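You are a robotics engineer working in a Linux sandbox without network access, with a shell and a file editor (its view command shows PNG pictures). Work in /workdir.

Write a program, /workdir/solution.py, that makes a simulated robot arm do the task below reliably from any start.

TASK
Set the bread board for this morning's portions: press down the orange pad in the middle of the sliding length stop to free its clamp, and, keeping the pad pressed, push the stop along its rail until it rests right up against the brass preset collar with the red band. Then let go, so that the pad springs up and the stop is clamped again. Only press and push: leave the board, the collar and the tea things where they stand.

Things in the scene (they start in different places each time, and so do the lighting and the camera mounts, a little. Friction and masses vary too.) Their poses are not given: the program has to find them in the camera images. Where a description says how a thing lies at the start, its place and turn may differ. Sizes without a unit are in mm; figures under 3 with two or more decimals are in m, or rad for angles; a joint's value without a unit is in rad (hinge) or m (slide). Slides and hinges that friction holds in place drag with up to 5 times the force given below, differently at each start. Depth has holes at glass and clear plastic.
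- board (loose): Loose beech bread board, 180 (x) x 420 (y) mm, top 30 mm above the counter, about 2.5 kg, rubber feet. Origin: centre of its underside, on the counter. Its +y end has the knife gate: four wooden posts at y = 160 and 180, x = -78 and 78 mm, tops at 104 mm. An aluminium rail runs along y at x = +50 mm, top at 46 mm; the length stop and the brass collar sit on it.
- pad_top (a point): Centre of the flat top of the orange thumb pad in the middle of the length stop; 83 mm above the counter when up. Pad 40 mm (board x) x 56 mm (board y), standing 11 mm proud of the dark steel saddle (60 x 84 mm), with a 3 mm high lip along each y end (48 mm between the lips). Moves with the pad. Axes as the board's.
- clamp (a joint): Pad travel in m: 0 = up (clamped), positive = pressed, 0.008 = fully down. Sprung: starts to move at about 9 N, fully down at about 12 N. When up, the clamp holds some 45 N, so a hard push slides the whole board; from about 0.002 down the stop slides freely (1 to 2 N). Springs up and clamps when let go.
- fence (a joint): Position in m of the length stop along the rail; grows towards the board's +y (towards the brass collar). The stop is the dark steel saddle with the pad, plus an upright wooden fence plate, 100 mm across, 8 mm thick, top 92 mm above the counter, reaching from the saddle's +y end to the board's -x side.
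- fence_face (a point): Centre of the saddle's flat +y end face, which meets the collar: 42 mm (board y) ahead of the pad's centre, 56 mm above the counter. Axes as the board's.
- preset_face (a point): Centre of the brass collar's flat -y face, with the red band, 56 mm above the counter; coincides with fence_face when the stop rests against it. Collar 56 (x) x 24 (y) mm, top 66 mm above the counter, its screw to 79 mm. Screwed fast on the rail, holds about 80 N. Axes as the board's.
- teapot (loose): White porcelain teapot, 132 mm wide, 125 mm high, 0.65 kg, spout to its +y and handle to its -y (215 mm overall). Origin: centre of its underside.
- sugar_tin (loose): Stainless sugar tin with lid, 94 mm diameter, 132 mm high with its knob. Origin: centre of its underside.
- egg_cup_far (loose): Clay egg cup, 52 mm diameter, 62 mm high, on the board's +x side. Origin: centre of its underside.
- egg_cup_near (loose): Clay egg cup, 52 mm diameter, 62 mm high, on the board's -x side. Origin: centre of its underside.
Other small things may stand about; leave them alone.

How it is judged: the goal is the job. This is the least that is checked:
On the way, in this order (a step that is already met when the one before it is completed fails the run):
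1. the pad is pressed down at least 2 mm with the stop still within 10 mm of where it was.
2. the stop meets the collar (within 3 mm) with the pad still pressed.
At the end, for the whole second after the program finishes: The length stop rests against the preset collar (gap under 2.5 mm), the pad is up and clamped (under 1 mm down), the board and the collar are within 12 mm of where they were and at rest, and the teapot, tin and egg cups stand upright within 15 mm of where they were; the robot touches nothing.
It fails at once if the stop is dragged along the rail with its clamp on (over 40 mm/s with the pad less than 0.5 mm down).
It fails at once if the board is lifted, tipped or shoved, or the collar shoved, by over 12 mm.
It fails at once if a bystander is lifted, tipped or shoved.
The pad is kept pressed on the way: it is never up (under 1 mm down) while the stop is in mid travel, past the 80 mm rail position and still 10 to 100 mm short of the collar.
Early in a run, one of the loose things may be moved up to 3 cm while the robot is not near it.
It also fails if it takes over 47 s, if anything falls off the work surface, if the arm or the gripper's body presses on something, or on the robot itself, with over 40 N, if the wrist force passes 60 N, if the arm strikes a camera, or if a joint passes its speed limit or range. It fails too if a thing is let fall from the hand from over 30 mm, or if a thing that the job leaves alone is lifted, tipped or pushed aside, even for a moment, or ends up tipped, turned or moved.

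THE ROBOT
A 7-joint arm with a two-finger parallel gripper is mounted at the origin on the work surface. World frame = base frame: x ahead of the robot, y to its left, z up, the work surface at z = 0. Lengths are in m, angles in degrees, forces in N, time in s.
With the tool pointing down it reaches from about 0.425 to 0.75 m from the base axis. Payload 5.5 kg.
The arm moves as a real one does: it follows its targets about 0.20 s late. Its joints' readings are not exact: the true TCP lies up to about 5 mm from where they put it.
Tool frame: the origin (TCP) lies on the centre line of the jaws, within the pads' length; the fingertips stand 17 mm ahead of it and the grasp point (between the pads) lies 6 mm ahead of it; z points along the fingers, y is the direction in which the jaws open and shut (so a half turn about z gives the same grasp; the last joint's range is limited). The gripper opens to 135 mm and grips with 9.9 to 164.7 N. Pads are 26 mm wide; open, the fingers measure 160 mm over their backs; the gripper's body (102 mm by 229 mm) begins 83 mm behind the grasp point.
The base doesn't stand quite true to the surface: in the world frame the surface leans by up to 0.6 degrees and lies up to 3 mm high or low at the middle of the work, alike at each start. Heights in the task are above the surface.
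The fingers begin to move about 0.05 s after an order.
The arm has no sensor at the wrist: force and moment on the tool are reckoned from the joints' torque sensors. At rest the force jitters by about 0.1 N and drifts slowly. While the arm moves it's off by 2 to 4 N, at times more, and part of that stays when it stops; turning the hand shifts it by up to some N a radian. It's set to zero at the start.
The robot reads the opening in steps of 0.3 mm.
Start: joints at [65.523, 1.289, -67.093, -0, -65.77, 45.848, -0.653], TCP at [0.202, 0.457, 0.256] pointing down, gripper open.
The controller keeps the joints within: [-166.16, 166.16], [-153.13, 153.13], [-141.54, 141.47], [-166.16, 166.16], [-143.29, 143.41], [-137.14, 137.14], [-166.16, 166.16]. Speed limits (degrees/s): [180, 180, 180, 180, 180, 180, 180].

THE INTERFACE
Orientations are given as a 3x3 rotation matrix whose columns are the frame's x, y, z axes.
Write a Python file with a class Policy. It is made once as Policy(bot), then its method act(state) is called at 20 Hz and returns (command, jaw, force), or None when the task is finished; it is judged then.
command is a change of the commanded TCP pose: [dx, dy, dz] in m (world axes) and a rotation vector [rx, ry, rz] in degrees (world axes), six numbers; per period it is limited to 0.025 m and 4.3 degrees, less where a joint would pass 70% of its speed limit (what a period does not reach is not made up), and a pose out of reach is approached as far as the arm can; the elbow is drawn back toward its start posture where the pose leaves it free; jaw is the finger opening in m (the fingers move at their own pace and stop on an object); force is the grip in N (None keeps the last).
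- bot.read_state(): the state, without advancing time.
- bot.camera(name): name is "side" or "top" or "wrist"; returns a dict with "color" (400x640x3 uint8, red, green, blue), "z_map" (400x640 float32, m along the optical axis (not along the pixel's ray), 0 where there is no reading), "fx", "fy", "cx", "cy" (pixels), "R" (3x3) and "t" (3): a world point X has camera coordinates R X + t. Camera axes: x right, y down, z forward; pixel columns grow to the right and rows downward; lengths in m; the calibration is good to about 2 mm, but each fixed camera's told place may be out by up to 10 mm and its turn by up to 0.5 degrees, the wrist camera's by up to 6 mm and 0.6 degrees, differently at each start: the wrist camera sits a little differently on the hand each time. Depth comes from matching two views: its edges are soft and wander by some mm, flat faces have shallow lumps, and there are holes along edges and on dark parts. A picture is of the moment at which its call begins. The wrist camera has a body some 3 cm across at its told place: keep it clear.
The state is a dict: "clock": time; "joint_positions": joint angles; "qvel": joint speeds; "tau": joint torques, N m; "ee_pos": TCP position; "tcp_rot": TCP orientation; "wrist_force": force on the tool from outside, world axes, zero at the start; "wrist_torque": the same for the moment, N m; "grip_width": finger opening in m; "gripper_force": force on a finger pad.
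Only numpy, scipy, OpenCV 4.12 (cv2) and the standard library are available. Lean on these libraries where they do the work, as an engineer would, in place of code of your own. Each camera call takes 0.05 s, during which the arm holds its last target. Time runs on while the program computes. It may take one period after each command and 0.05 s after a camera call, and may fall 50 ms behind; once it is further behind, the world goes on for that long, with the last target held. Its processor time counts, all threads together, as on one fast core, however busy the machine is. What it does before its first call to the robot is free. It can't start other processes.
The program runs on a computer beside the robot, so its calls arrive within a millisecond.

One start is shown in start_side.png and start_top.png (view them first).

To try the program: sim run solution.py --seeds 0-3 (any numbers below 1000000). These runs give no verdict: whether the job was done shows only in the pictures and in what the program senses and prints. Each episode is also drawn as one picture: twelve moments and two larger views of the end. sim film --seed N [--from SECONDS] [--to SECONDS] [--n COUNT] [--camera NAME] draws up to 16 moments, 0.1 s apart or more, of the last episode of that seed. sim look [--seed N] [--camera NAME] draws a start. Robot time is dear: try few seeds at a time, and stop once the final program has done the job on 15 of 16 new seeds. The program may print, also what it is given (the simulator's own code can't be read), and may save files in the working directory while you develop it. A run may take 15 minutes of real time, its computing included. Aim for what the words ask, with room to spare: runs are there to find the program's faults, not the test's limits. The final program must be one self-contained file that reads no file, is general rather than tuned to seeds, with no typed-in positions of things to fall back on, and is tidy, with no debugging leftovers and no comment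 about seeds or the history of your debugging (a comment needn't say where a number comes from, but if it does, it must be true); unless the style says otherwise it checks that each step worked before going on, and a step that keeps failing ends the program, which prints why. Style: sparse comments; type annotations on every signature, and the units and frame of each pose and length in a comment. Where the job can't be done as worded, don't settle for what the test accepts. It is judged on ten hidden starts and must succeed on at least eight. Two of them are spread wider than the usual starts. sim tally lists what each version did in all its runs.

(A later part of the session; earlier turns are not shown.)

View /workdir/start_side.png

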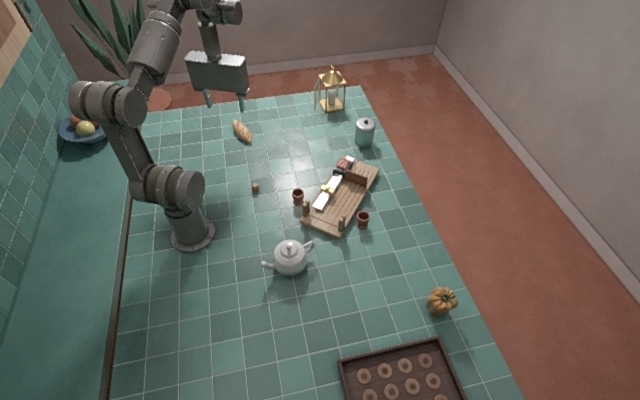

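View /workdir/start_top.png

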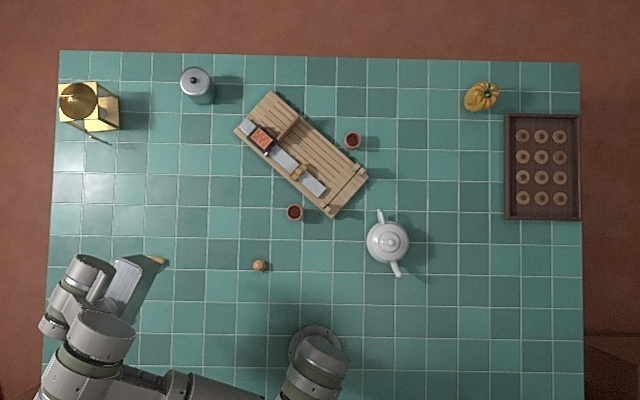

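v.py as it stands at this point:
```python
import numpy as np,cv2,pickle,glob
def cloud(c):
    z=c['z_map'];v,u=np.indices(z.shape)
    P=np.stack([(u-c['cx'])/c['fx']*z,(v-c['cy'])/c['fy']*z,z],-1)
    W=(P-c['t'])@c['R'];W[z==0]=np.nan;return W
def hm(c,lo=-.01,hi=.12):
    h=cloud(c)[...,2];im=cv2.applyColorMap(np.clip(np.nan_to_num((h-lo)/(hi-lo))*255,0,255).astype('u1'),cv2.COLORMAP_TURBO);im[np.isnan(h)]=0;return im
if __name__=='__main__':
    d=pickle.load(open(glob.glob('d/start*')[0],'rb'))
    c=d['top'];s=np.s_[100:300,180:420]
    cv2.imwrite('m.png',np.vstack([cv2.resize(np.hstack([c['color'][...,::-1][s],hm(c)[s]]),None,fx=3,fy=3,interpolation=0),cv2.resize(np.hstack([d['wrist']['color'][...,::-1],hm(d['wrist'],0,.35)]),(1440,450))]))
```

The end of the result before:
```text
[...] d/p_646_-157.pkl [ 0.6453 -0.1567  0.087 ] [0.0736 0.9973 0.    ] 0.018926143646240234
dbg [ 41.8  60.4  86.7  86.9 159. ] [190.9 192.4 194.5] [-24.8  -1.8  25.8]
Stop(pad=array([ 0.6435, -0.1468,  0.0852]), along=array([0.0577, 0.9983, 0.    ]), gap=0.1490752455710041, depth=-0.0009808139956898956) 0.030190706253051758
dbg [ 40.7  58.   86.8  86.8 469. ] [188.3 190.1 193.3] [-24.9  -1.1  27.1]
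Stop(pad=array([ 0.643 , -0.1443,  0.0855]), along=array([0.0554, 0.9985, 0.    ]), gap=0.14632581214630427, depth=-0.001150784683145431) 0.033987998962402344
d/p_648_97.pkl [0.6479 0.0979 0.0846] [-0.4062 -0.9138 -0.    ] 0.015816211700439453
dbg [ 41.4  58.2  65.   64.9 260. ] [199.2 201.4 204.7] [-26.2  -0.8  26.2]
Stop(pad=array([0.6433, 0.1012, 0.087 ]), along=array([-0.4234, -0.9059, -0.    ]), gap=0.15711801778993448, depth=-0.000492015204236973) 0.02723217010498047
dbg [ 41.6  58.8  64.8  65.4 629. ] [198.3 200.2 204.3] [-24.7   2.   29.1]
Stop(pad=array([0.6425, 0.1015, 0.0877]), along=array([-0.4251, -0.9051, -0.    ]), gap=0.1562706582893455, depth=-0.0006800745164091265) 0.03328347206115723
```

```bash
cd /workdir; cat head.py > exp.py; cat >> exp.py <<'E'
import pickle
class Policy:
    def __init__(s,bot):
        s.bot=bot;s.g=s.run();s.d={};s.log=[]
    def act(s,st):
        s.st=st
        return next(s.g,None)
    def move(s,p,R,T):
        n=int(T*20);k=np.linspace(0,1,n+1);k=np.diff(k*k*(3-2*k))
        d=np.r_[p-s.p,Rotation.from_matrix(R@s.R.T).as_rotvec(degrees=True)]
        for f in k: yield d*f,0.,40.
        s.p,s.R=p,R
        for i in range(10): yield np.zeros(6),0.,40.
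    def step(s,d):
        s.p=s.p+d;yield np.r_[d,0,0,0],0.,40.
    def run(s):
        np.set_printoptions(precision=1,suppress=True)
        s.p,s.R=s.st['ee_pos'].copy(),s.st['tcp_rot'].copy()
        p,u=find_board(s.bot.camera('top'))
        y=u*np.sign(u[1]);z=np.array([0,0,-1.]);R=np.c_[np.cross(y,z),y,z]
        yield from s.move(np.r_[(p+.08*u)[:2],.21],R,3)
        S=find_stop(s.bot.camera('wrist'),p,u);u=S.along;p=S.pad
        y=u*np.sign(u[1]);z=np.array([0,0,-1.]);R=np.c_[np.cross(y,z),y,z]
        yield from s.move(p+UP*.03,R,1.8)
        B=np.array([np.cross(u,UP),u,UP]);print(S)
        def pr(t):print(t,round(s.st['clock'],2),B@(s.p-p)*1e3,B@(s.st['ee_pos']-p)*1e3,B@s.st['wrist_force'])
        f0=s.st['wrist_force'].copy()
        for i in range(70):
            yield from s.step(-UP*.0005)
            if i%2==0:pr('dn')
            if (s.st['wrist_force']-f0)[2]>17:break
        for i in range(8):
            yield from s.step(0*UP)
            if i%2:pr('w')
        s.d['a']=s.bot.camera('wrist')
        n=int((S.gap-.012)/.0015)
        for i in range(n):
            yield from s.step(u*.0015)
            if i%6==0 or (i<14 and i%2==0):pr('go')
        s.d['b']=s.bot.camera('wrist')
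        for i in range(90):
            yield from s.step(u*.0003)
            if i==15:f1=s.st['wrist_force'].copy()
            if i%3==0:pr('cr')
            if i>15 and (f1-s.st['wrist_force'])@u>10:break
        for i in range(8):
            yield from s.step(0*UP)
            if i%2:pr('w')
        s.d['c']=s.bot.camera('wrist')
        for i in range(30):
            yield from s.step(.0006*UP)
            if i%3==0:pr('up')
        p2=s.p.copy();p2[2]=p[2]
        yield from s.move(p2+UP*.1+u*.04,R,1.5)
        s.d['e']=s.bot.camera('wrist');s.d['pu']=(p2,u)
        pickle.dump(s.d,open(f'/workdir/d/e_{p[0]*1e3:.0f}_{p[1]*1e3:.0f}.pkl','wb'))
        print(find_stop(s.d['e'],p2,u))
E
sim run exp.py --seeds 0-1; python3 -c "
from v import *
r=[]
for f in sorted(glob.glob('d/e_*')):
    d=pickle.load(open(f,'rb'));r.append(np.hstack([cv2.resize(d[k]['color'][130:330,190:430,::-1],None,fx=2,fy=2) for k in 'abce']))
cv2.imwrite('m.png',np.vstack(r))"
```

View /workdir/m.png

```text
seed 0: stopped at 9.43 s: the force at the wrist passed 60 N (9.43 s)
  peaks (forces smoothed over 0.04 s; joint_speed as a share of its limit): {'wrist_N': 61.46, 'joint_speed': 0.2}
  printed:
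    dbg [ 41.6  58.8  64.9  65.  303. ] [198.7 201.3 204.6] [-25.5   1.1  26.7]
    Stop(pad=array([0.6, 0.1, 0.1]), along=array([-0.4, -0.9, -0. ]), gap=0.15659512413154633, depth=-0.0005374986829923267)
    dn 5.95 [ 0.   0.  29.5] [-0.3 -0.  30.6] [-6.8  4.5 -1.3]
    dn 6.05 [ 0.   0.  28.5] [-0.4 -0.2 30.5] [-5.9  4.1 -1.2]
    dn 6.15 [ 0.   0.  27.5] [-0.4 -0.2 29.9] [-6.5  3.2 -1.4]
    dn 6.25 [ 0.   0.  26.5] [-0.3 -0.1 29.1] [-6.8  4.2 -1.6]
    dn 6.35 [ 0.   0.  25.5] [-0.2 -0.1 28.3] [-6.4  3.1 -0.5]
    dn 6.45 [ 0.   0.  24.5] [-0.1  0.  26.8] [-6.   3.8 -0.3]
    dn 6.55 [ 0.   0.  23.5] [ 0.   0.1 25.6] [-5.6  4.5 -0.3]
    dn 6.65 [ 0.   0.  22.5] [ 0.1  0.1 24.7] [-5.7  3.8 -0.3]
    dn 6.75 [ 0.   0.  21.5] [-0.3 -0.1 23.8] [-5.2  3.1 -0.6]
    dn 6.85 [ 0.   0.  20.5] [-0.3 -0.1 22.9] [-4.8  3.5 -1.9]
    dn 6.95 [ 0.   0.  19.5] [-0.2 -0.1 21.9] [-4.7  4.2  0.2]
    dn 7.05 [ 0.   0.  18.5] [-0.2 -0.1 20.9] [-5.2  4.9 -1.1]
    dn 7.15 [ 0.   0.  17.5] [-0.2 -0.1 19.9] [-4.8  4.2  0.3]
    dn 7.25 [ 0.   0.  16.5] [-0.2 -0.1 18.9] [-6.6  3.3 -2. ]
    dn 7.35 [ 0.   0.  15.5] [-0.2 -0.1 17.9] [-6.8  4.7 -1.2]
    dn 7.45 [ 0.   0.  14.5] [-0.2 -0.1 16.9] [-7.9  5.3 -2.1]
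    dn 7.55 [ 0.   0.  13.5] [-0.2 -0.1 15.9] [-7.   2.7 -0.8]
    dn 7.65 [ 0.   0.  12.5] [-0.2 -0.1 14.9] [-7.4  2.7 -1.1]
    dn 7.75 [ 0.   0.  11.5] [-0.2 -0.1 13.9] [-7.   2.4 -1.3]
    dn 7.85 [ 0.   0.  10.5] [-0.2 -0.1 13.1] [-6.8  3.   1.8]
    dn 7.95 [0.  0.  9.5] [-0.2 -0.1 12.2] [-5.6  3.8  3.3]
    dn 8.05 [0.  0.  8.5] [-0.2 -0.1 11.3] [-5.6  3.1  5.9]
    dn 8.15 [0.  0.  7.5] [-0.2 -0.1 10.5] [-4.7  3.7  7.9]
    dn 8.25 [0.  0.  6.5] [-0.2 -0.1  9.7] [-3.6  5.7 10. ]
    dn 8.35 [0.  0.  5.5] [-0.2 -0.1  8.8] [-3.8  6.1 10.6]
    dn 8.45 [0.  0.  4.5] [-0.2 -0.1  7.9] [-3.1  4.9 10.6]
    dn 8.55 [0.  0.  3.5] [-0.2 -0.1  6.9] [-3.3  4.  10.1]
    dn 8.65 [0.  0.  2.5] [-0.2 -0.1  5.9] [-3.3  5.2 10.3]
    dn 8.75 [0.  0.  1.5] [-0.2 -0.1  5.2] [-1.8  5.4 18.4]
    w 8.85 [0.  0.  1.5] [-0.2 -0.1  5.1] [-0.9  5.6 26.1]
    w 8.95 [0.  0.  1.5] [-0.2 -0.1  5.1] [-0.2  6.1 29.3]
    w 9.05 [0.  0.  1.5] [-0.2 -0.1  5.1] [-0.2  6.4 30.3]
    w 9.15 [0.  0.  1.5] [-0.3 -0.1  5. ] [ 2.3  7.8 32.8]
    go 9.25 [0.  1.5 1.5] [-0.3 -0.1  5. ] [ 2.3  7.8 32.9]
    go 9.35 [0.  4.5 1.5] [-0.3 -0.1  4.9] [ 2.7  7.3 47. ]
seed 1: stopped at 9.56 s: the force at the wrist passed 60 N (9.56 s)
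  peaks (forces smoothed over 0.04 s; joint_speed as a share of its limit): {'wrist_N': 60.73, 'joint_speed': 0.19}
  printed:
    dbg [ 37.7  58.2  92.9  92.4 252. ] [176.  178.3 181.4] [-25.5  -3.2  25.1]
    Stop(pad=array([0.5, 0.1, 0.1]), along=array([ 0.1, -1. , -0. ]), gap=0.134001306685508, depth=-0.0005524763875656563)
    dn 5.95 [ 0.   0.  29.5] [-0.2 -0.4 30.6] [ 5.  -0.7  0.8]
    dn 6.05 [ 0.   0.  28.5] [-0.2 -0.4 30.4] [ 4.4 -0.3  1.1]
    dn 6.15 [ 0.   0.  27.5] [-0.2 -0.4 29.7] [ 4.9 -1.   0.3]
    dn 6.25 [ 0.   0.  26.5] [-0.2 -0.4 28.8] [ 5.3 -1.5  0.5]
    dn 6.35 [ 0.   0.  25.5] [-0.2 -0.4 27.9] [ 6.  -1.1 -0.5]
    dn 6.45 [ 0.   0.  24.5] [-0.1 -0.5 26.9] [ 4.5 -1.8  0.5]
    dn 6.55 [ 0.   0.  23.5] [-0.2 -0.5 25.9] [ 2.1 -1.9 -0. ]
    dn 6.65 [ 0.   0.  22.5] [-0.2 -0.5 24.9] [ 1.8 -2.2  0.8]
    dn 6.75 [ 0.   0.  21.5] [-0.2 -0.5 23.9] [ 3.2 -0.9  0.4]
    dn 6.85 [ 0.   0.  20.5] [-0.2 -0.4 22.9] [ 2.9 -2.5 -0. ]
    dn 6.95 [ 0.   0.  19.5] [-0.2 -0.5 21.9] [ 2.1 -2.   1. ]
    dn 7.05 [ 0.   0.  18.5] [-0.2 -0.5 20.9] [ 1.  -0.3 -0.3]
    dn 7.15 [ 0.   0.  17.5] [-0.2 -0.5 19.9] [ 3.3 -0.3  0.4]
    dn 7.25 [ 0.   0.  16.5] [-0.2 -0.5 18.9] [ 4.6 -0.4  0. ]
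    dn 7.35 [ 0.   0.  15.5] [-0.2 -0.5 17.9] [4.2 0.1 0.9]
    dn 7.45 [ 0.   0.  14.5] [-0.2 -0.2 16.9] [ 5.3 -1.1  0.1]
    dn 7.55 [ 0.   0.  13.5] [-0.3  0.2 16. ] [ 4.7 -1.1  0.6]
    dn 7.65 [ 0.   0.  12.5] [-0.3  0.2 15. ] [ 2.7 -0.2  0.4]
    dn 7.75 [ 0.   0.  11.5] [-0.3  0.2 14. ] [ 2.2 -0.3  3.2]
    dn 7.85 [ 0.   0.  10.5] [-0.3  0.2 13.2] [ 3.5 -1.2  4.7]
    dn 7.95 [0.  0.  9.5] [-0.3  0.2 12.3] [3.3 0.7 6.8]
    dn 8.05 [0.  0.  8.5] [-0.3  0.2 11.4] [ 4.5 -0.1  9. ]
    dn 8.15 [0.  0.  7.5] [-0.3  0.2 10.5] [ 4.4 -1.8 11.3]
    dn 8.25 [0.  0.  6.5] [-0.2  0.2  9.6] [ 5.9 -2.4 10.5]
    dn 8.35 [0.  0.  5.5] [-0.3  0.2  8.7] [ 6.2 -0.1 10.7]
    dn 8.45 [0.  0.  4.5] [-0.3  0.2  7.7] [ 6.1 -1.5  9.7]
    dn 8.55 [0.  0.  3.5] [-0.3  0.2  6.7] [ 6.5 -1.4 11.6]
    dn 8.65 [0.  0.  2.5] [-0.2  0.2  5.8] [ 7.9 -1.4 19.1]
    w 8.75 [0.  0.  2.5] [-0.3  0.2  5.7] [ 9.7 -1.4 27.3]
    w 8.85 [0.  0.  2.5] [-0.3  0.2  5.7] [10.8 -1.5 31.8]
    w 8.95 [0.  0.  2.5] [-0.3  0.2  5.6] [11.5 -1.3 33.7]
    w 9.05 [0.  0.  2.5] [-0.3  0.2  5.6] [11.7 -1.3 34.6]
    go 9.15 [0.  1.5 2.5] [-0.3  0.2  5.6] [11.7 -1.1 35.3]
    go 9.25 [0.  4.5 2.5] [-0.3  0.2  5.6] [11.4 -1.4 38.3]
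    go 9.35 [0.  7.5 2.5] [-0.3  0.2  5.5] [11.4 -3.4 43.4]
    go 9.45 [ 0.  10.5  2.5] [-0.3  1.6  5.4] [12.7 -3.7 51. ]
    go 9.55 [ 0.  13.5  2.5] [-0.4  4.   5.3] [17.9 -5.6 62.5]
seed 0 drawn, picture: /workdir/pics/film_9_0.png
seed 1 drawn, picture: /workdir/pics/film_9_1.png
2 run
Traceback (most recent call last):
  File "<string>", line 6, in <module>
    cv2.imwrite('m.png',np.vstack(r))
                        ~~~~~~~~~^^^
ValueError: need at least one array to concatenate
```

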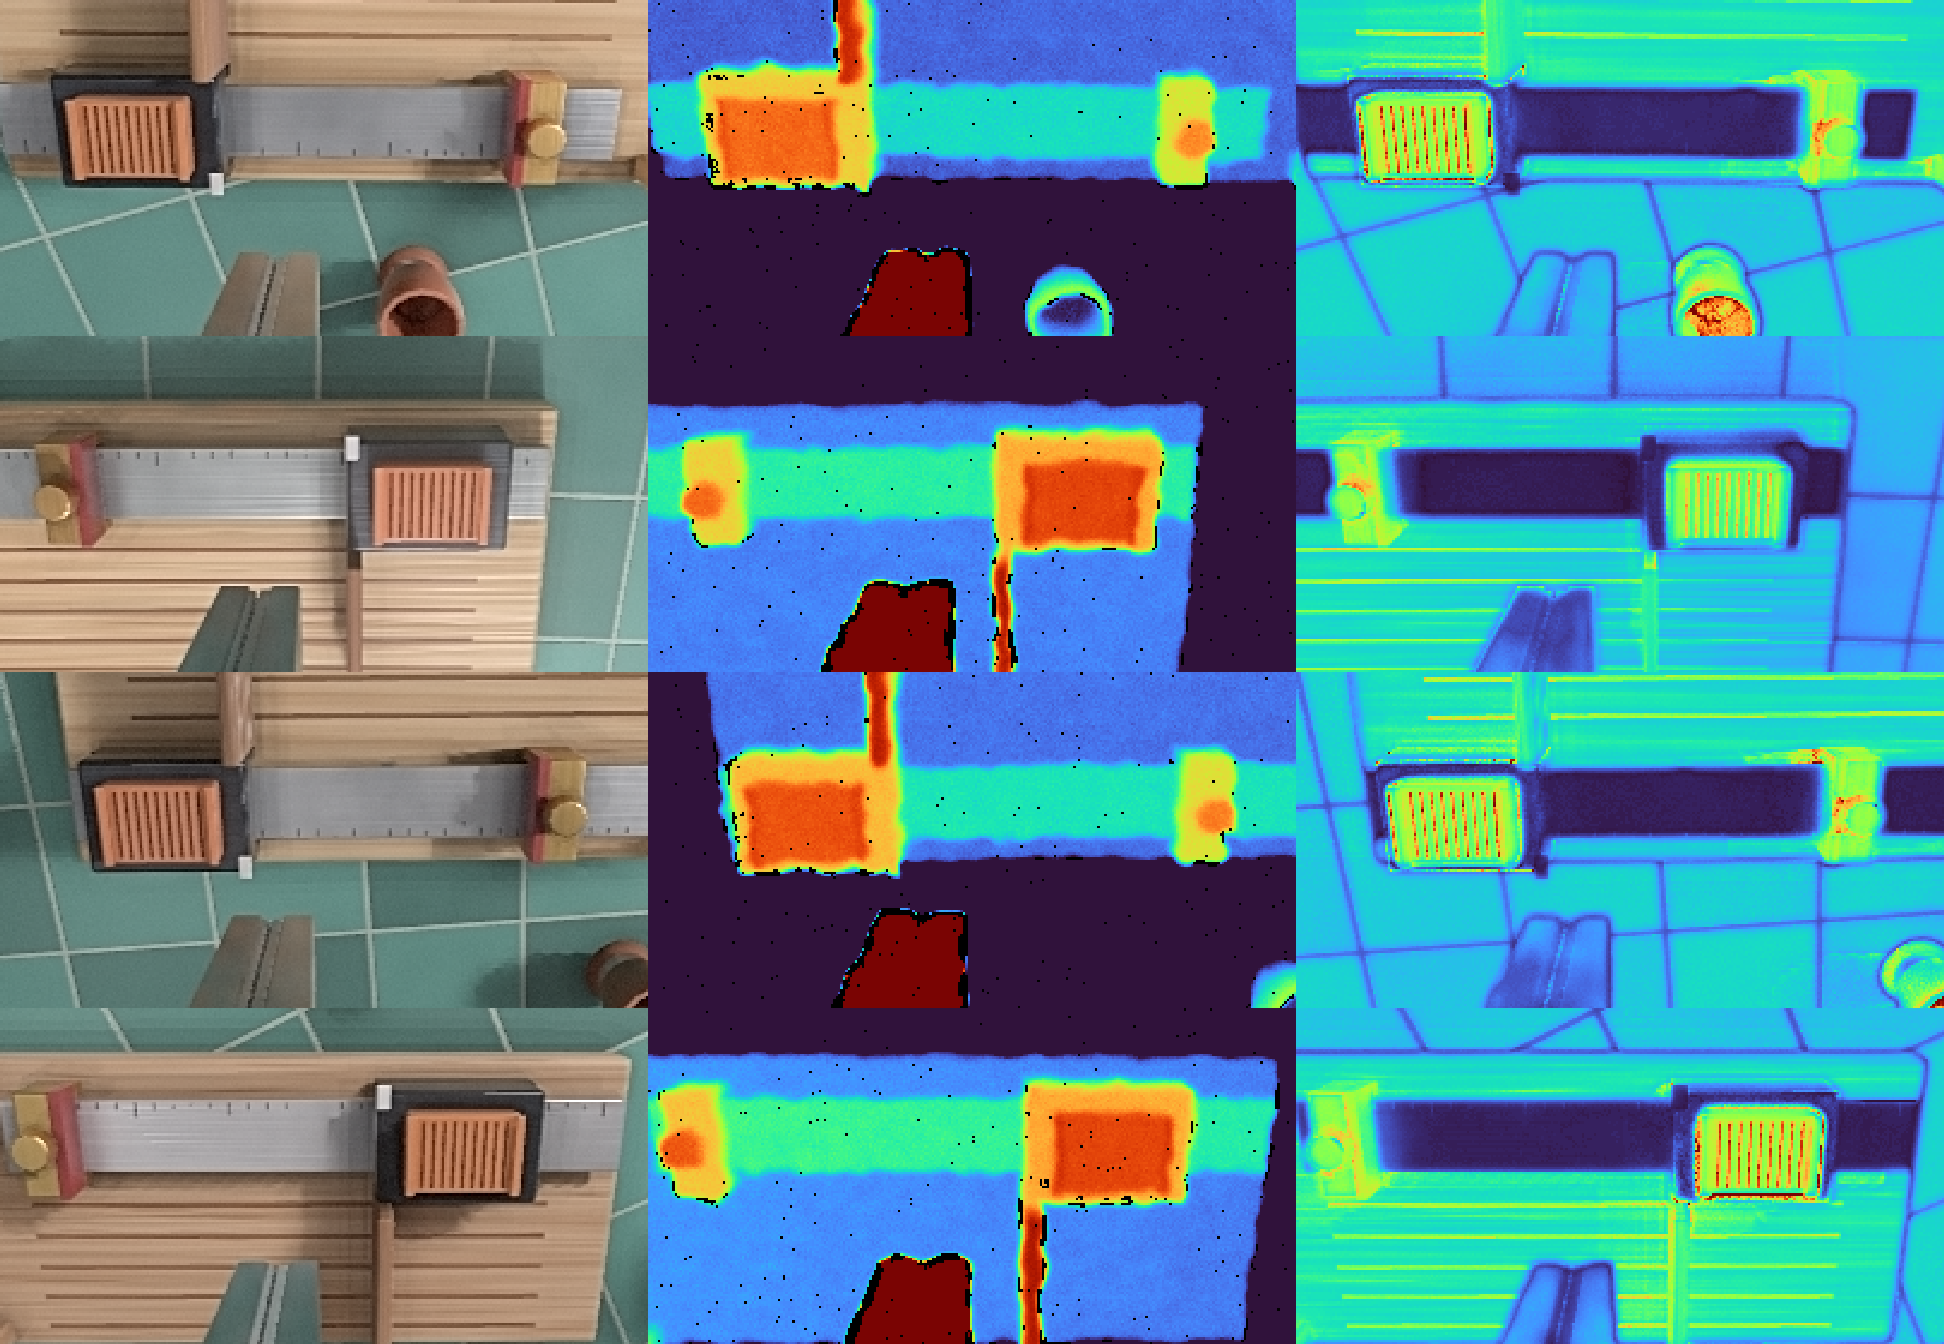

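```bash
cd /workdir; python3 - <<'E'
s=open('exp.py').read()
s=s.replace("""        for i in range(70):
            yield from s.step(-UP*.0005)
            if i%2==0:pr('dn')
            if (s.st['wrist_force']-f0)[2]>17:break
        for i in range(8):
            yield from s.step(0*UP)
""","""        for i in range(130):
            yield from s.step(-UP*(.0005 if i<25 else .00025))
            if i%4==0 and i>22:pr('dn')
            if (s.st['wrist_force']-f0)[2]>16:break
        pr('bot')
        yield from s.step(UP*(s.st['ee_pos'][2]+.0015-s.p[2]))
        for i in range(8):
            yield from s.step(0*UP)
""").replace("(f1-s.st['wrist_force'])@u>10","(f1-s.st['wrist_force'])@u>9").replace("if i%3==0:pr('cr')","if i%2==0:pr('cr')")
open('exp.py','w').write(s)
E
sim run exp.py --seeds 0-1; python3 -c "
from v import *
r=[]
for f in sorted(glob.glob('d/e_*')):
    d=pickle.load(open(f,'rb'));r.append(np.hstack([cv2.resize(d[k]['color'][130:330,170:410,::-1],None,fx=2,fy=2) for k in 'abce']));r.append(np.hstack([cv2.resize(hm(d[k],.06,.1)[130:330,170:410],None,fx=2,fy=2) for k in 'abce']))
cv2.imwrite('m2.png',np.vstack(r))"
```

View /workdir/m2.png

```text
seed 0: ran (24.85 s)
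  peaks (forces smoothed over 0.04 s; joint_speed as a share of its limit): {'wrist_N': 35.72, 'joint_speed': 0.2}
  printed:
    dbg [ 41.6  58.8  64.9  65.  303. ] [198.7 201.3 204.6] [-25.5   1.1  26.7]
    Stop(pad=array([0.6, 0.1, 0.1]), along=array([-0.4, -0.9, -0. ]), gap=0.15659512413154633, depth=-0.0005374986829923267)
    dn 7.15 [ 0.   0.  17.5] [-0.2 -0.1 19.9] [-4.8  4.2  0.3]
    dn 7.35 [ 0.   0.  16.5] [-0.2 -0.1 18.2] [-6.8  4.5 -1.3]
    dn 7.55 [ 0.   0.  15.5] [-0.2 -0.1 17. ] [-7.3  3.  -1. ]
    dn 7.75 [ 0.   0.  14.5] [-0.2 -0.1 16. ] [-7.4  2.3 -1.7]
    dn 7.95 [ 0.   0.  13.5] [-0.2 -0.1 15. ] [-7.  3. -1.]
    dn 8.15 [ 0.   0.  12.5] [-0.2 -0.1 14. ] [-6.8  2.8 -0.1]
    dn 8.35 [ 0.   0.  11.5] [-0.2 -0.1 13.1] [-5.8  5.   3. ]
    dn 8.55 [ 0.   0.  10.5] [-0.2 -0.1 12.2] [-5.   3.9  4.4]
    dn 8.75 [0.  0.  9.5] [-0.2 -0.1 11.3] [-4.7  4.2  5.7]
    dn 8.95 [0.  0.  8.5] [-0.2 -0.1 10.5] [-3.6  5.3  7.9]
    dn 9.15 [0.  0.  7.5] [-0.2 -0.1  9.7] [-3.3  5.7  9.1]
    dn 9.35 [0.  0.  6.5] [-0.2 -0.1  8.8] [-4.5  4.6  9.9]
    dn 9.55 [0.  0.  5.5] [-0.2 -0.1  7.8] [-4.   5.5  9. ]
    dn 9.75 [0.  0.  4.5] [-0.2 -0.1  6.8] [-4.4  6.9  9.5]
    dn 9.95 [0.  0.  3.5] [-0.2 -0.1  5.8] [-4.4  6.6 11.8]
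    bot 10.1 [0.  0.  2.7] [-0.2 -0.1  5.3] [-2.6  6.1 15.7]
    w 10.25 [0.  0.  6.8] [-0.2 -0.1  5.3] [-2.5  6.  16.9]
    w 10.35 [0.  0.  6.8] [-0.2 -0.1  5.3] [-2.6  6.  16.9]
    w 10.45 [0.  0.  6.8] [-0.2 -0.1  5.3] [-2.6  5.9 16.8]
    w 10.55 [0.  0.  6.8] [-0.2 -0.1  5.3] [-2.6  5.9 16.8]
    go 10.65 [0.  1.5 6.8] [-0.2 -0.1  5.2] [-2.6  5.9 16.9]
    go 10.75 [0.  4.5 6.8] [-0.2 -0.1  5.3] [-2.4  5.9 16.9]
    go 10.85 [0.  7.5 6.8] [-0.2 -0.1  5.2] [-3.   4.7 22.8]
    go 10.95 [ 0.  10.5  6.8] [-0.1  0.   5.1] [-3.   1.6 27.9]
    go 11.05 [ 0.  13.5  6.8] [-0.2  0.6  5.1] [-1.6 -0.6 26.8]
    go 11.15 [ 0.  16.5  6.8] [-0.1  3.   5.1] [-1.3  0.1 26.4]
    go 11.25 [ 0.  19.5  6.8] [-0.1  5.9  5.1] [-0.8  0.3 26.8]
    go 11.55 [ 0.  28.5  6.8] [-0.  15.   5.1] [-1.2 -1.8 27.1]
    go 11.85 [ 0.  37.5  6.8] [ 0.  24.1  5.1] [-1.9 -0.4 26.6]
    go 12.15 [ 0.  46.5  6.8] [ 0.1 33.2  5.1] [-2.1 -1.2 27.5]
    go 12.45 [ 0.  55.5  6.8] [ 0.1 42.3  5.1] [-0.2 -1.2 27.4]
    go 12.75 [ 0.  64.5  6.8] [ 0.2 51.4  5.1] [ 0.9 -1.9 29.5]
    go 13.05 [ 0.  73.5  6.8] [ 0.2 60.6  5.1] [-0.6 -1.1 28.9]
    go 13.35 [ 0.  82.5  6.8] [ 0.3 69.7  5.1] [ 2.2 -0.1 29.7]
    go 13.65 [ 0.  91.5  6.8] [ 0.4 78.8  5.1] [ 0.9  1.3 27.4]
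    go 13.95 [  0.  100.5   6.8] [ 0.4 87.9  5.1] [ 4.6 -0.1 29.8]
    go 14.25 [  0.  109.5   6.8] [ 0.5 97.   5.1] [ 2.3 -1.5 30. ]
    go 14.55 [  0.  118.5   6.8] [  0.6 106.1   5.1] [ 3.5  0.6 29.3]
    go 14.85 [  0.  127.5   6.8] [  0.6 115.2   5. ] [ 2.3 -0.5 29.6]
    go 15.15 [  0.  136.5   6.8] [  0.7 124.3   5. ] [ 4.4  0.7 30.1]
    cr 15.5 [  0.  144.3   6.8] [  0.7 134.7   5. ] [ 4.3  0.5 30.6]
    cr 15.6 [  0.  144.9   6.8] [  0.8 136.6   5. ] [ 2.4 -0.1 30.1]
    cr 15.7 [  0.  145.5   6.8] [  0.8 137.7   5. ] [ 2.  -2.8 30.7]
    cr 15.8 [  0.  146.1   6.8] [  0.8 138.5   5. ] [ 3.1 -2.1 29.3]
    cr 15.9 [  0.  146.7   6.8] [  0.8 139.2   5. ] [ 4.6 -1.7 30.1]
    cr 16.0 [  0.  147.3   6.8] [  0.8 139.8   5. ] [ 4.6 -2.1 30.4]
    cr 16.1 [  0.  147.9   6.8] [  0.8 140.5   5. ] [ 4.4 -2.  30.4]
    cr 16.2 [  0.  148.5   6.8] [  0.8 141.1   5. ] [ 3.7 -1.1 30.3]
    cr 16.3 [  0.  149.1   6.8] [  0.8 141.7   5. ] [ 4.3 -0.7 30.9]
    cr 16.4 [  0.  149.7   6.8] [  0.8 142.3   5. ] [ 5.1  0.1 30.7]
    cr 16.5 [  0.  150.3   6.8] [  0.8 142.9   5. ] [ 3.4 -1.7 30. ]
    cr 16.6 [  0.  150.9   6.8] [  0.8 143.5   5. ] [ 3.7 -1.9 30.3]
    cr 16.7 [  0.  151.5   6.8] [  0.8 144.1   5. ] [ 5.1 -1.4 30. ]
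    cr 16.8 [  0.  152.1   6.8] [  0.8 144.7   5. ] [ 4.  -1.2 28.8]
    cr 16.9 [  0.  152.7   6.8] [  0.8 145.3   5. ] [ 2.5 -0.8 30.3]
    cr 17.0 [  0.  153.3   6.8] [  0.8 145.9   5. ] [ 2.5  0.4 30.2]
    cr 17.1 [  0.  153.9   6.8] [  0.8 146.5   5. ] [ 3.1 -1.  31.4]
    cr 17.2 [  0.  154.5   6.8] [  0.8 147.1   5. ] [ 3.8 -0.7 30.5]
    cr 17.3 [  0.  155.1   6.8] [  0.8 147.7   5. ] [ 3.4 -0.4 30.3]
    cr 17.4 [  0.  155.7   6.8] [  0.8 148.3   5. ] [ 3.1  0.9 30.2]
    cr 17.5 [  0.  156.3   6.8] [  0.8 148.9   5. ] [ 3.1  2.7 29.4]
    cr 17.6 [  0.  156.9   6.8] [  0.9 149.5   5. ] [ 4.4  1.6 27.7]
    cr 17.7 [  0.  157.5   6.8] [  0.8 150.1   5. ] [ 5.1  0.7 28.7]
    cr 17.8 [  0.  158.1   6.8] [  0.9 150.8   5. ] [ 5.8 -0.6 30. ]
    cr 17.9 [  0.  158.7   6.8] [  0.9 151.4   5. ] [ 5.  -1.2 29. ]
    cr 18.0 [  0.  159.3   6.8] [  0.9 152.    5. ] [ 4.1 -1.1 31.4]
    cr 18.1 [  0.  159.9   6.8] [  0.9 152.6   5. ] [ 3.5 -1.3 31.8]
    cr 18.2 [  0.  160.5   6.8] [  0.9 153.2   5. ] [ 3.9 -0.6 30.1]
    cr 18.3 [  0.  161.1   6.8] [  0.9 153.8   5. ] [ 2.6 -0.4 30.6]
    cr 18.4 [  0.  161.7   6.8] [  0.9 154.4   5. ] [ 2.9  0.7 30.6]
    cr 18.5 [  0.  162.3   6.8] [  0.9 155.    5. ] [ 3.1  0.3 32.1]
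    cr 18.6 [  0.  162.9   6.8] [  0.9 155.6   5. ] [ 3.   0.  31.6]
    cr 18.7 [  0.  163.5   6.8] [  0.9 156.2   5. ] [ 4.2 -0.3 30.6]
    cr 18.8 [  0.  164.1   6.8] [  0.9 156.8   5. ] [ 4.8 -0.7 30.4]
    cr 18.9 [  0.  164.7   6.8] [  0.9 157.4   5. ] [ 2.5 -0.2 30.2]
    cr 19.0 [  0.  165.3   6.8] [  0.9 158.    5. ] [ 2.8  0.5 30.4]
    cr 19.1 [  0.  165.9   6.8] [  0.9 158.4   5. ] [ 2.6 -2.2 30.4]
    cr 19.2 [  0.  166.5   6.8] [  0.9 158.4   5. ] [ 3.3 -3.9 29.9]
    cr 19.3 [  0.  167.1   6.8] [  0.9 158.5   5. ] [ 3.7 -5.8 29.4]
    cr 19.4 [  0.  167.7   6.8] [  0.9 158.6   5. ] [ 4.2 -6.9 28.6]
    cr 19.5 [  0.  168.3   6.8] [  0.9 158.6   5. ] [ 4.1 -9.5 28.6]
    w 19.65 [  0.  168.6   6.8] [  0.9 158.7   5. ] [  4.2 -13.   29.1]
    w 19.75 [  0.  168.6   6.8] [  0.9 158.7   5. ] [  4.3 -13.6  29.2]
    w 19.85 [  0.  168.6   6.8] [  0.9 158.7   5. ] [  4.3 -13.7  28.9]
    w 19.95 [  0.  168.6   6.8] [  0.9 158.7   5. ] [  4.3 -13.8  29.1]
    up 20.05 [  0.  168.6   7.4] [  0.9 158.7   5. ] [  4.3 -14.   28.9]
    up 20.2 [  0.  168.6   9.2] [  0.9 158.8   5.1] [  4.  -14.2  25.7]
    up 20.35 [  0.  168.6  11. ] [  1.  158.8   5.2] [  0.6 -14.8  19.6]
    up 20.5 [  0.  168.6  12.8] [  0.8 159.2   5.2] [ -4.1 -10.   13.3]
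    up 20.65 [  0.  168.6  14.6] [  0.8 159.9   5.3] [-7.9 -6.9  9. ]
    up 20.8 [  0.  168.6  16.4] [  0.8 160.1   6. ] [-4.4 -6.1  9.5]
    up 20.95 [  0.  168.6  18.2] [  0.7 160.    7.3] [-0.5 -4.2  8. ]
    up 21.1 [  0.  168.6  20. ] [  0.7 160.1   9. ] [-1.9 -4.2  8.6]
    up 21.25 [  0.  168.6  21.8] [  0.7 160.1  10.7] [-2.8 -2.8  8.2]
    up 21.4 [  0.  168.6  23.6] [  0.6 160.3  12.1] [-5.  -0.7  4.4]
    dbg [41.5 57.4 64.8 47.8 67. ] [41.5 43.8 45. ] [-25.7 -13.   -0.4]
    Stop(pad=array([ 0.6, -0. ,  0.1]), along=array([-0.4, -0.9, -0. ]), gap=-0.0004310967759612802, depth=-0.0006416526926637314)
seed 1: ran (23.05 s)
  peaks (forces smoothed over 0.04 s; joint_speed as a share of its limit): {'wrist_N': 47.15, 'joint_speed': 0.19}
  printed:
    dbg [ 37.7  58.2  92.9  92.4 252. ] [176.  178.3 181.4] [-25.5  -3.2  25.1]
    Stop(pad=array([0.5, 0.1, 0.1]), along=array([ 0.1, -1. , -0. ]), gap=0.134001306685508, depth=-0.0005524763875656563)
    dn 7.15 [ 0.   0.  17.5] [-0.2 -0.5 19.9] [ 3.3 -0.3  0.4]
    dn 7.35 [ 0.   0.  16.5] [-0.2 -0.5 18.2] [4.2 0.  0.9]
    dn 7.55 [ 0.   0.  15.5] [-0.3  0.2 17.1] [ 4.9 -1.   0.8]
    dn 7.75 [ 0.   0.  14.5] [-0.3  0.2 16. ] [ 2.4 -0.4  1.7]
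    dn 7.95 [ 0.   0.  13.5] [-0.3  0.2 15. ] [2.3 0.5 1.4]
    dn 8.15 [ 0.   0.  12.5] [-0.3  0.2 14.1] [ 2.6 -1.1  3.6]
    dn 8.35 [ 0.   0.  11.5] [-0.3  0.2 13.2] [ 4.2 -0.   4.8]
    dn 8.55 [ 0.   0.  10.5] [-0.3  0.2 12.2] [ 5.2 -1.   7. ]
    dn 8.75 [0.  0.  9.5] [-0.3  0.2 11.4] [ 5.6 -1.4  8.4]
    dn 8.95 [0.  0.  8.5] [-0.3  0.2 10.6] [ 6.6 -1.5 10. ]
    dn 9.15 [0.  0.  7.5] [-0.3  0.2  9.6] [ 5.5  0.3 10.9]
    dn 9.35 [0.  0.  6.5] [-0.3  0.2  8.6] [ 6.  -2.2 10.9]
    dn 9.55 [0.  0.  5.5] [-0.3  0.2  7.7] [ 5.4 -1.7 10.9]
    dn 9.75 [0.  0.  4.5] [-0.2  0.2  6.7] [ 5.9 -2.3 12.6]
    dn 9.95 [0.  0.  3.5] [-0.2  0.2  5.9] [ 8.6 -1.4 15.9]
    bot 10.0 [0.  0.  3.2] [-0.3  0.2  5.8] [ 8.9 -1.3 18.1]
    w 10.15 [0.  0.  7.3] [-0.3  0.2  5.8] [ 9.1 -1.2 20.2]
    w 10.25 [0.  0.  7.3] [-0.3  0.2  5.8] [ 9.1 -1.  20.1]
    w 10.35 [0.  0.  7.3] [-0.3  0.2  5.8] [ 9.2 -1.  20.3]
    w 10.45 [0.  0.  7.3] [-0.3  0.2  5.8] [ 9.  -1.2 20.3]
    go 10.55 [0.  1.5 7.3] [-0.3  0.2  5.8] [ 9.  -1.2 20.3]
    go 10.65 [0.  4.5 7.3] [-0.3  0.2  5.8] [ 9.  -1.2 20.3]
    go 10.75 [0.  7.5 7.3] [-0.3  0.2  5.8] [ 9.3 -2.4 20.1]
    go 10.85 [ 0.  10.5  7.3] [-0.4  1.6  5.8] [11.1 -5.7 21.9]
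    go 10.95 [ 0.  13.5  7.3] [-0.5  4.   5.7] [18.9 -4.9 23.8]
    go 11.05 [ 0.  16.5  7.3] [-0.5  6.7  5.7] [19.8 -5.6 27.1]
    go 11.15 [ 0.  19.5  7.3] [-0.5  9.6  5.6] [21.5 -3.2 34.1]
    go 11.45 [ 0.  28.5  7.3] [-0.4 18.7  5.5] [21.8 -3.8 39.8]
    go 11.75 [ 0.  37.5  7.3] [-0.3 27.8  5.5] [20.8 -6.  36.2]
    go 12.05 [ 0.  46.5  7.3] [-0.1 36.8  5.5] [19.8 -3.5 37.8]
    go 12.35 [ 0.  55.5  7.3] [-0.  45.9  5.5] [19.4 -3.4 35.9]
    go 12.65 [ 0.  64.5  7.3] [ 0.1 55.   5.5] [19.7 -6.2 36.8]
    go 12.95 [ 0.  73.5  7.3] [ 0.2 64.   5.4] [18.8 -4.5 35.5]
    go 13.25 [ 0.  82.5  7.3] [ 0.3 73.   5.4] [17.6 -6.6 36.8]
    go 13.55 [ 0.  91.5  7.3] [ 0.4 82.1  5.4] [18.7 -5.9 35.6]
    go 13.85 [  0.  100.5   7.3] [ 0.5 91.1  5.4] [20.5 -6.4 34.3]
    go 14.15 [  0.  109.5   7.3] [  0.7 100.1   5.4] [17.7 -4.6 32.8]
    go 14.45 [  0.  118.5   7.3] [  0.9 109.1   5.4] [14.2 -5.3 27.4]
    cr 14.65 [  0.  121.8   7.3] [  1.1 114.9   5.4] [ 8.6 -5.1 26.1]
    cr 14.75 [  0.  122.4   7.3] [  1.2 116.7   5.4] [ 6.2 -4.  24.5]
    cr 14.85 [  0.  123.    7.3] [  1.2 117.8   5.4] [ 5.4 -5.6 23.8]
    cr 14.95 [  0.  123.6   7.3] [  1.2 118.6   5.4] [ 5.8 -5.5 23.5]
    cr 15.05 [  0.  124.2   7.3] [  1.3 119.3   5.4] [ 5.2 -4.4 22.6]
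    cr 15.15 [  0.  124.8   7.3] [  1.2 119.9   5.4] [ 7.7 -2.6 24.7]
    cr 15.25 [  0.  125.4   7.3] [  1.3 120.5   5.4] [ 5.8 -3.9 22.2]
    cr 15.35 [  0.  126.    7.3] [  1.3 121.1   5.4] [ 5.  -3.6 22.3]
    cr 15.45 [  0.  126.6   7.3] [  1.3 121.7   5.4] [ 3.9 -3.6 22.5]
    cr 15.55 [  0.  127.2   7.3] [  1.3 122.3   5.4] [ 3.9 -3.9 21.2]
    cr 15.65 [  0.  127.8   7.3] [  1.3 122.9   5.4] [ 3.8 -3.3 20.3]
    cr 15.75 [  0.  128.4   7.3] [  1.3 123.5   5.4] [ 6.3 -4.9 22.1]
    cr 15.85 [  0.  129.    7.3] [  1.3 124.1   5.4] [ 6.5 -4.8 21.3]
    cr 15.95 [  0.  129.6   7.3] [  1.4 124.7   5.4] [ 6.  -4.5 21.2]
    cr 16.05 [  0.  130.2   7.3] [  1.4 125.3   5.4] [ 5.8 -4.2 21.9]
    cr 16.15 [  0.  130.8   7.3] [  1.3 125.9   5.4] [ 6.4 -2.9 20.9]
    cr 16.25 [  0.  131.4   7.3] [  1.4 126.5   5.4] [ 6.1 -4.  21.4]
    cr 16.35 [  0.  132.    7.3] [  1.4 127.1   5.4] [ 4.6 -3.6 20.3]
    cr 16.45 [  0.  132.6   7.3] [  1.4 127.7   5.4] [ 3.2 -3.9 20.2]
    cr 16.55 [  0.  133.2   7.3] [  1.4 128.3   5.4] [ 5.6 -4.6 20.1]
    cr 16.65 [  0.  133.8   7.3] [  1.4 128.9   5.4] [ 5.  -5.3 19.9]
    cr 16.75 [  0.  134.4   7.3] [  1.4 129.5   5.4] [ 4.6 -4.6 19.7]
    cr 16.85 [  0.  135.    7.3] [  1.5 130.1   5.4] [ 4.4 -5.1 18.9]
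    cr 16.95 [  0.  135.6   7.3] [  1.4 130.7   5.4] [ 5.5 -4.5 17.7]
    cr 17.05 [  0.  136.2   7.3] [  1.5 131.3   5.4] [ 3.8 -4.2 18.4]
    cr 17.15 [  0.  136.8   7.3] [  1.5 131.9   5.4] [ 3.2 -5.4 17.7]
    cr 17.25 [  0.  137.4   7.3] [  1.5 132.5   5.4] [ 4.8 -5.6 17.1]
    cr 17.35 [  0.  138.    7.3] [  1.5 133.1   5.4] [ 2.8 -4.7 15.1]
    cr 17.45 [  0.  138.6   7.3] [  1.5 133.6   5.4] [ 2.2 -4.9 15.4]
    cr 17.55 [  0.  139.2   7.3] [  1.5 134.3   5.4] [ 3.1 -4.8 15. ]
    cr 17.65 [  0.  139.8   7.3] [  1.5 134.6   5.5] [ 3.2 -9.8 14.8]
    cr 17.75 [  0.  140.4   7.3] [  1.5 134.8   5.4] [  2.3 -15.2  14.8]
    w 17.85 [  0.  140.4   7.3] [  1.5 134.9   5.5] [  1.7 -19.1  15.8]
    w 17.95 [  0.  140.4   7.3] [  1.5 134.9   5.5] [  1.9 -20.2  15.8]
    w 18.05 [  0.  140.4   7.3] [  1.5 134.9   5.5] [  2.  -20.6  15.8]
    w 18.15 [  0.  140.4   7.3] [  1.5 134.9   5.4] [  1.9 -20.5  15.8]
    up 18.25 [  0.  140.4   7.9] [  1.5 134.9   5.5] [  1.8 -20.4  16. ]
    up 18.4 [  0.  140.4   9.7] [  1.5 134.9   5.5] [  1.9 -20.4  16. ]
    up 18.55 [  0.  140.4  11.5] [  1.3 135.6   5.9] [  7.5 -10.9  10.6]
    up 18.7 [  0.  140.4  13.3] [  0.6 136.2   6.8] [10.9 -7.3 10.3]
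    up 18.85 [  0.  140.4  15.1] [ -0.2 136.6   8.1] [10.5 -4.9  9.6]
    up 19.0 [  0.  140.4  16.9] [ -0.3 136.7   9.5] [11.6 -4.1  9.7]
    up 19.15 [  0.  140.4  18.7] [ -0.4 136.7  10.9] [11.3 -3.7  7.2]
    up 19.3 [  0.  140.4  20.5] [ -1.4 137.1  12.4] [ 6.5 -1.8  2.9]
    up 19.45 [  0.  140.4  22.3] [ -1.8 138.2  15.4] [ 3.5  0.9 -0.3]
    up 19.6 [  0.  140.4  24.1] [ -0.5 139.6  18.5] [ 3.7 -0.8  0.2]
    dbg [ 38.3  57.8  92.6  79.6 102. ] [41.9 44.2 46.3] [-23.8 -10.    6.8]
    Stop(pad=array([ 0.5, -0. ,  0.1]), along=array([ 0., -1., -0.]), gap=-3.676824369520243e-05, depth=-0.0006527724695768455)
seed 0 drawn, picture: /workdir/pics/film_11_0.png
seed 1 drawn, picture: /workdir/pics/film_11_1.png
2 run
```

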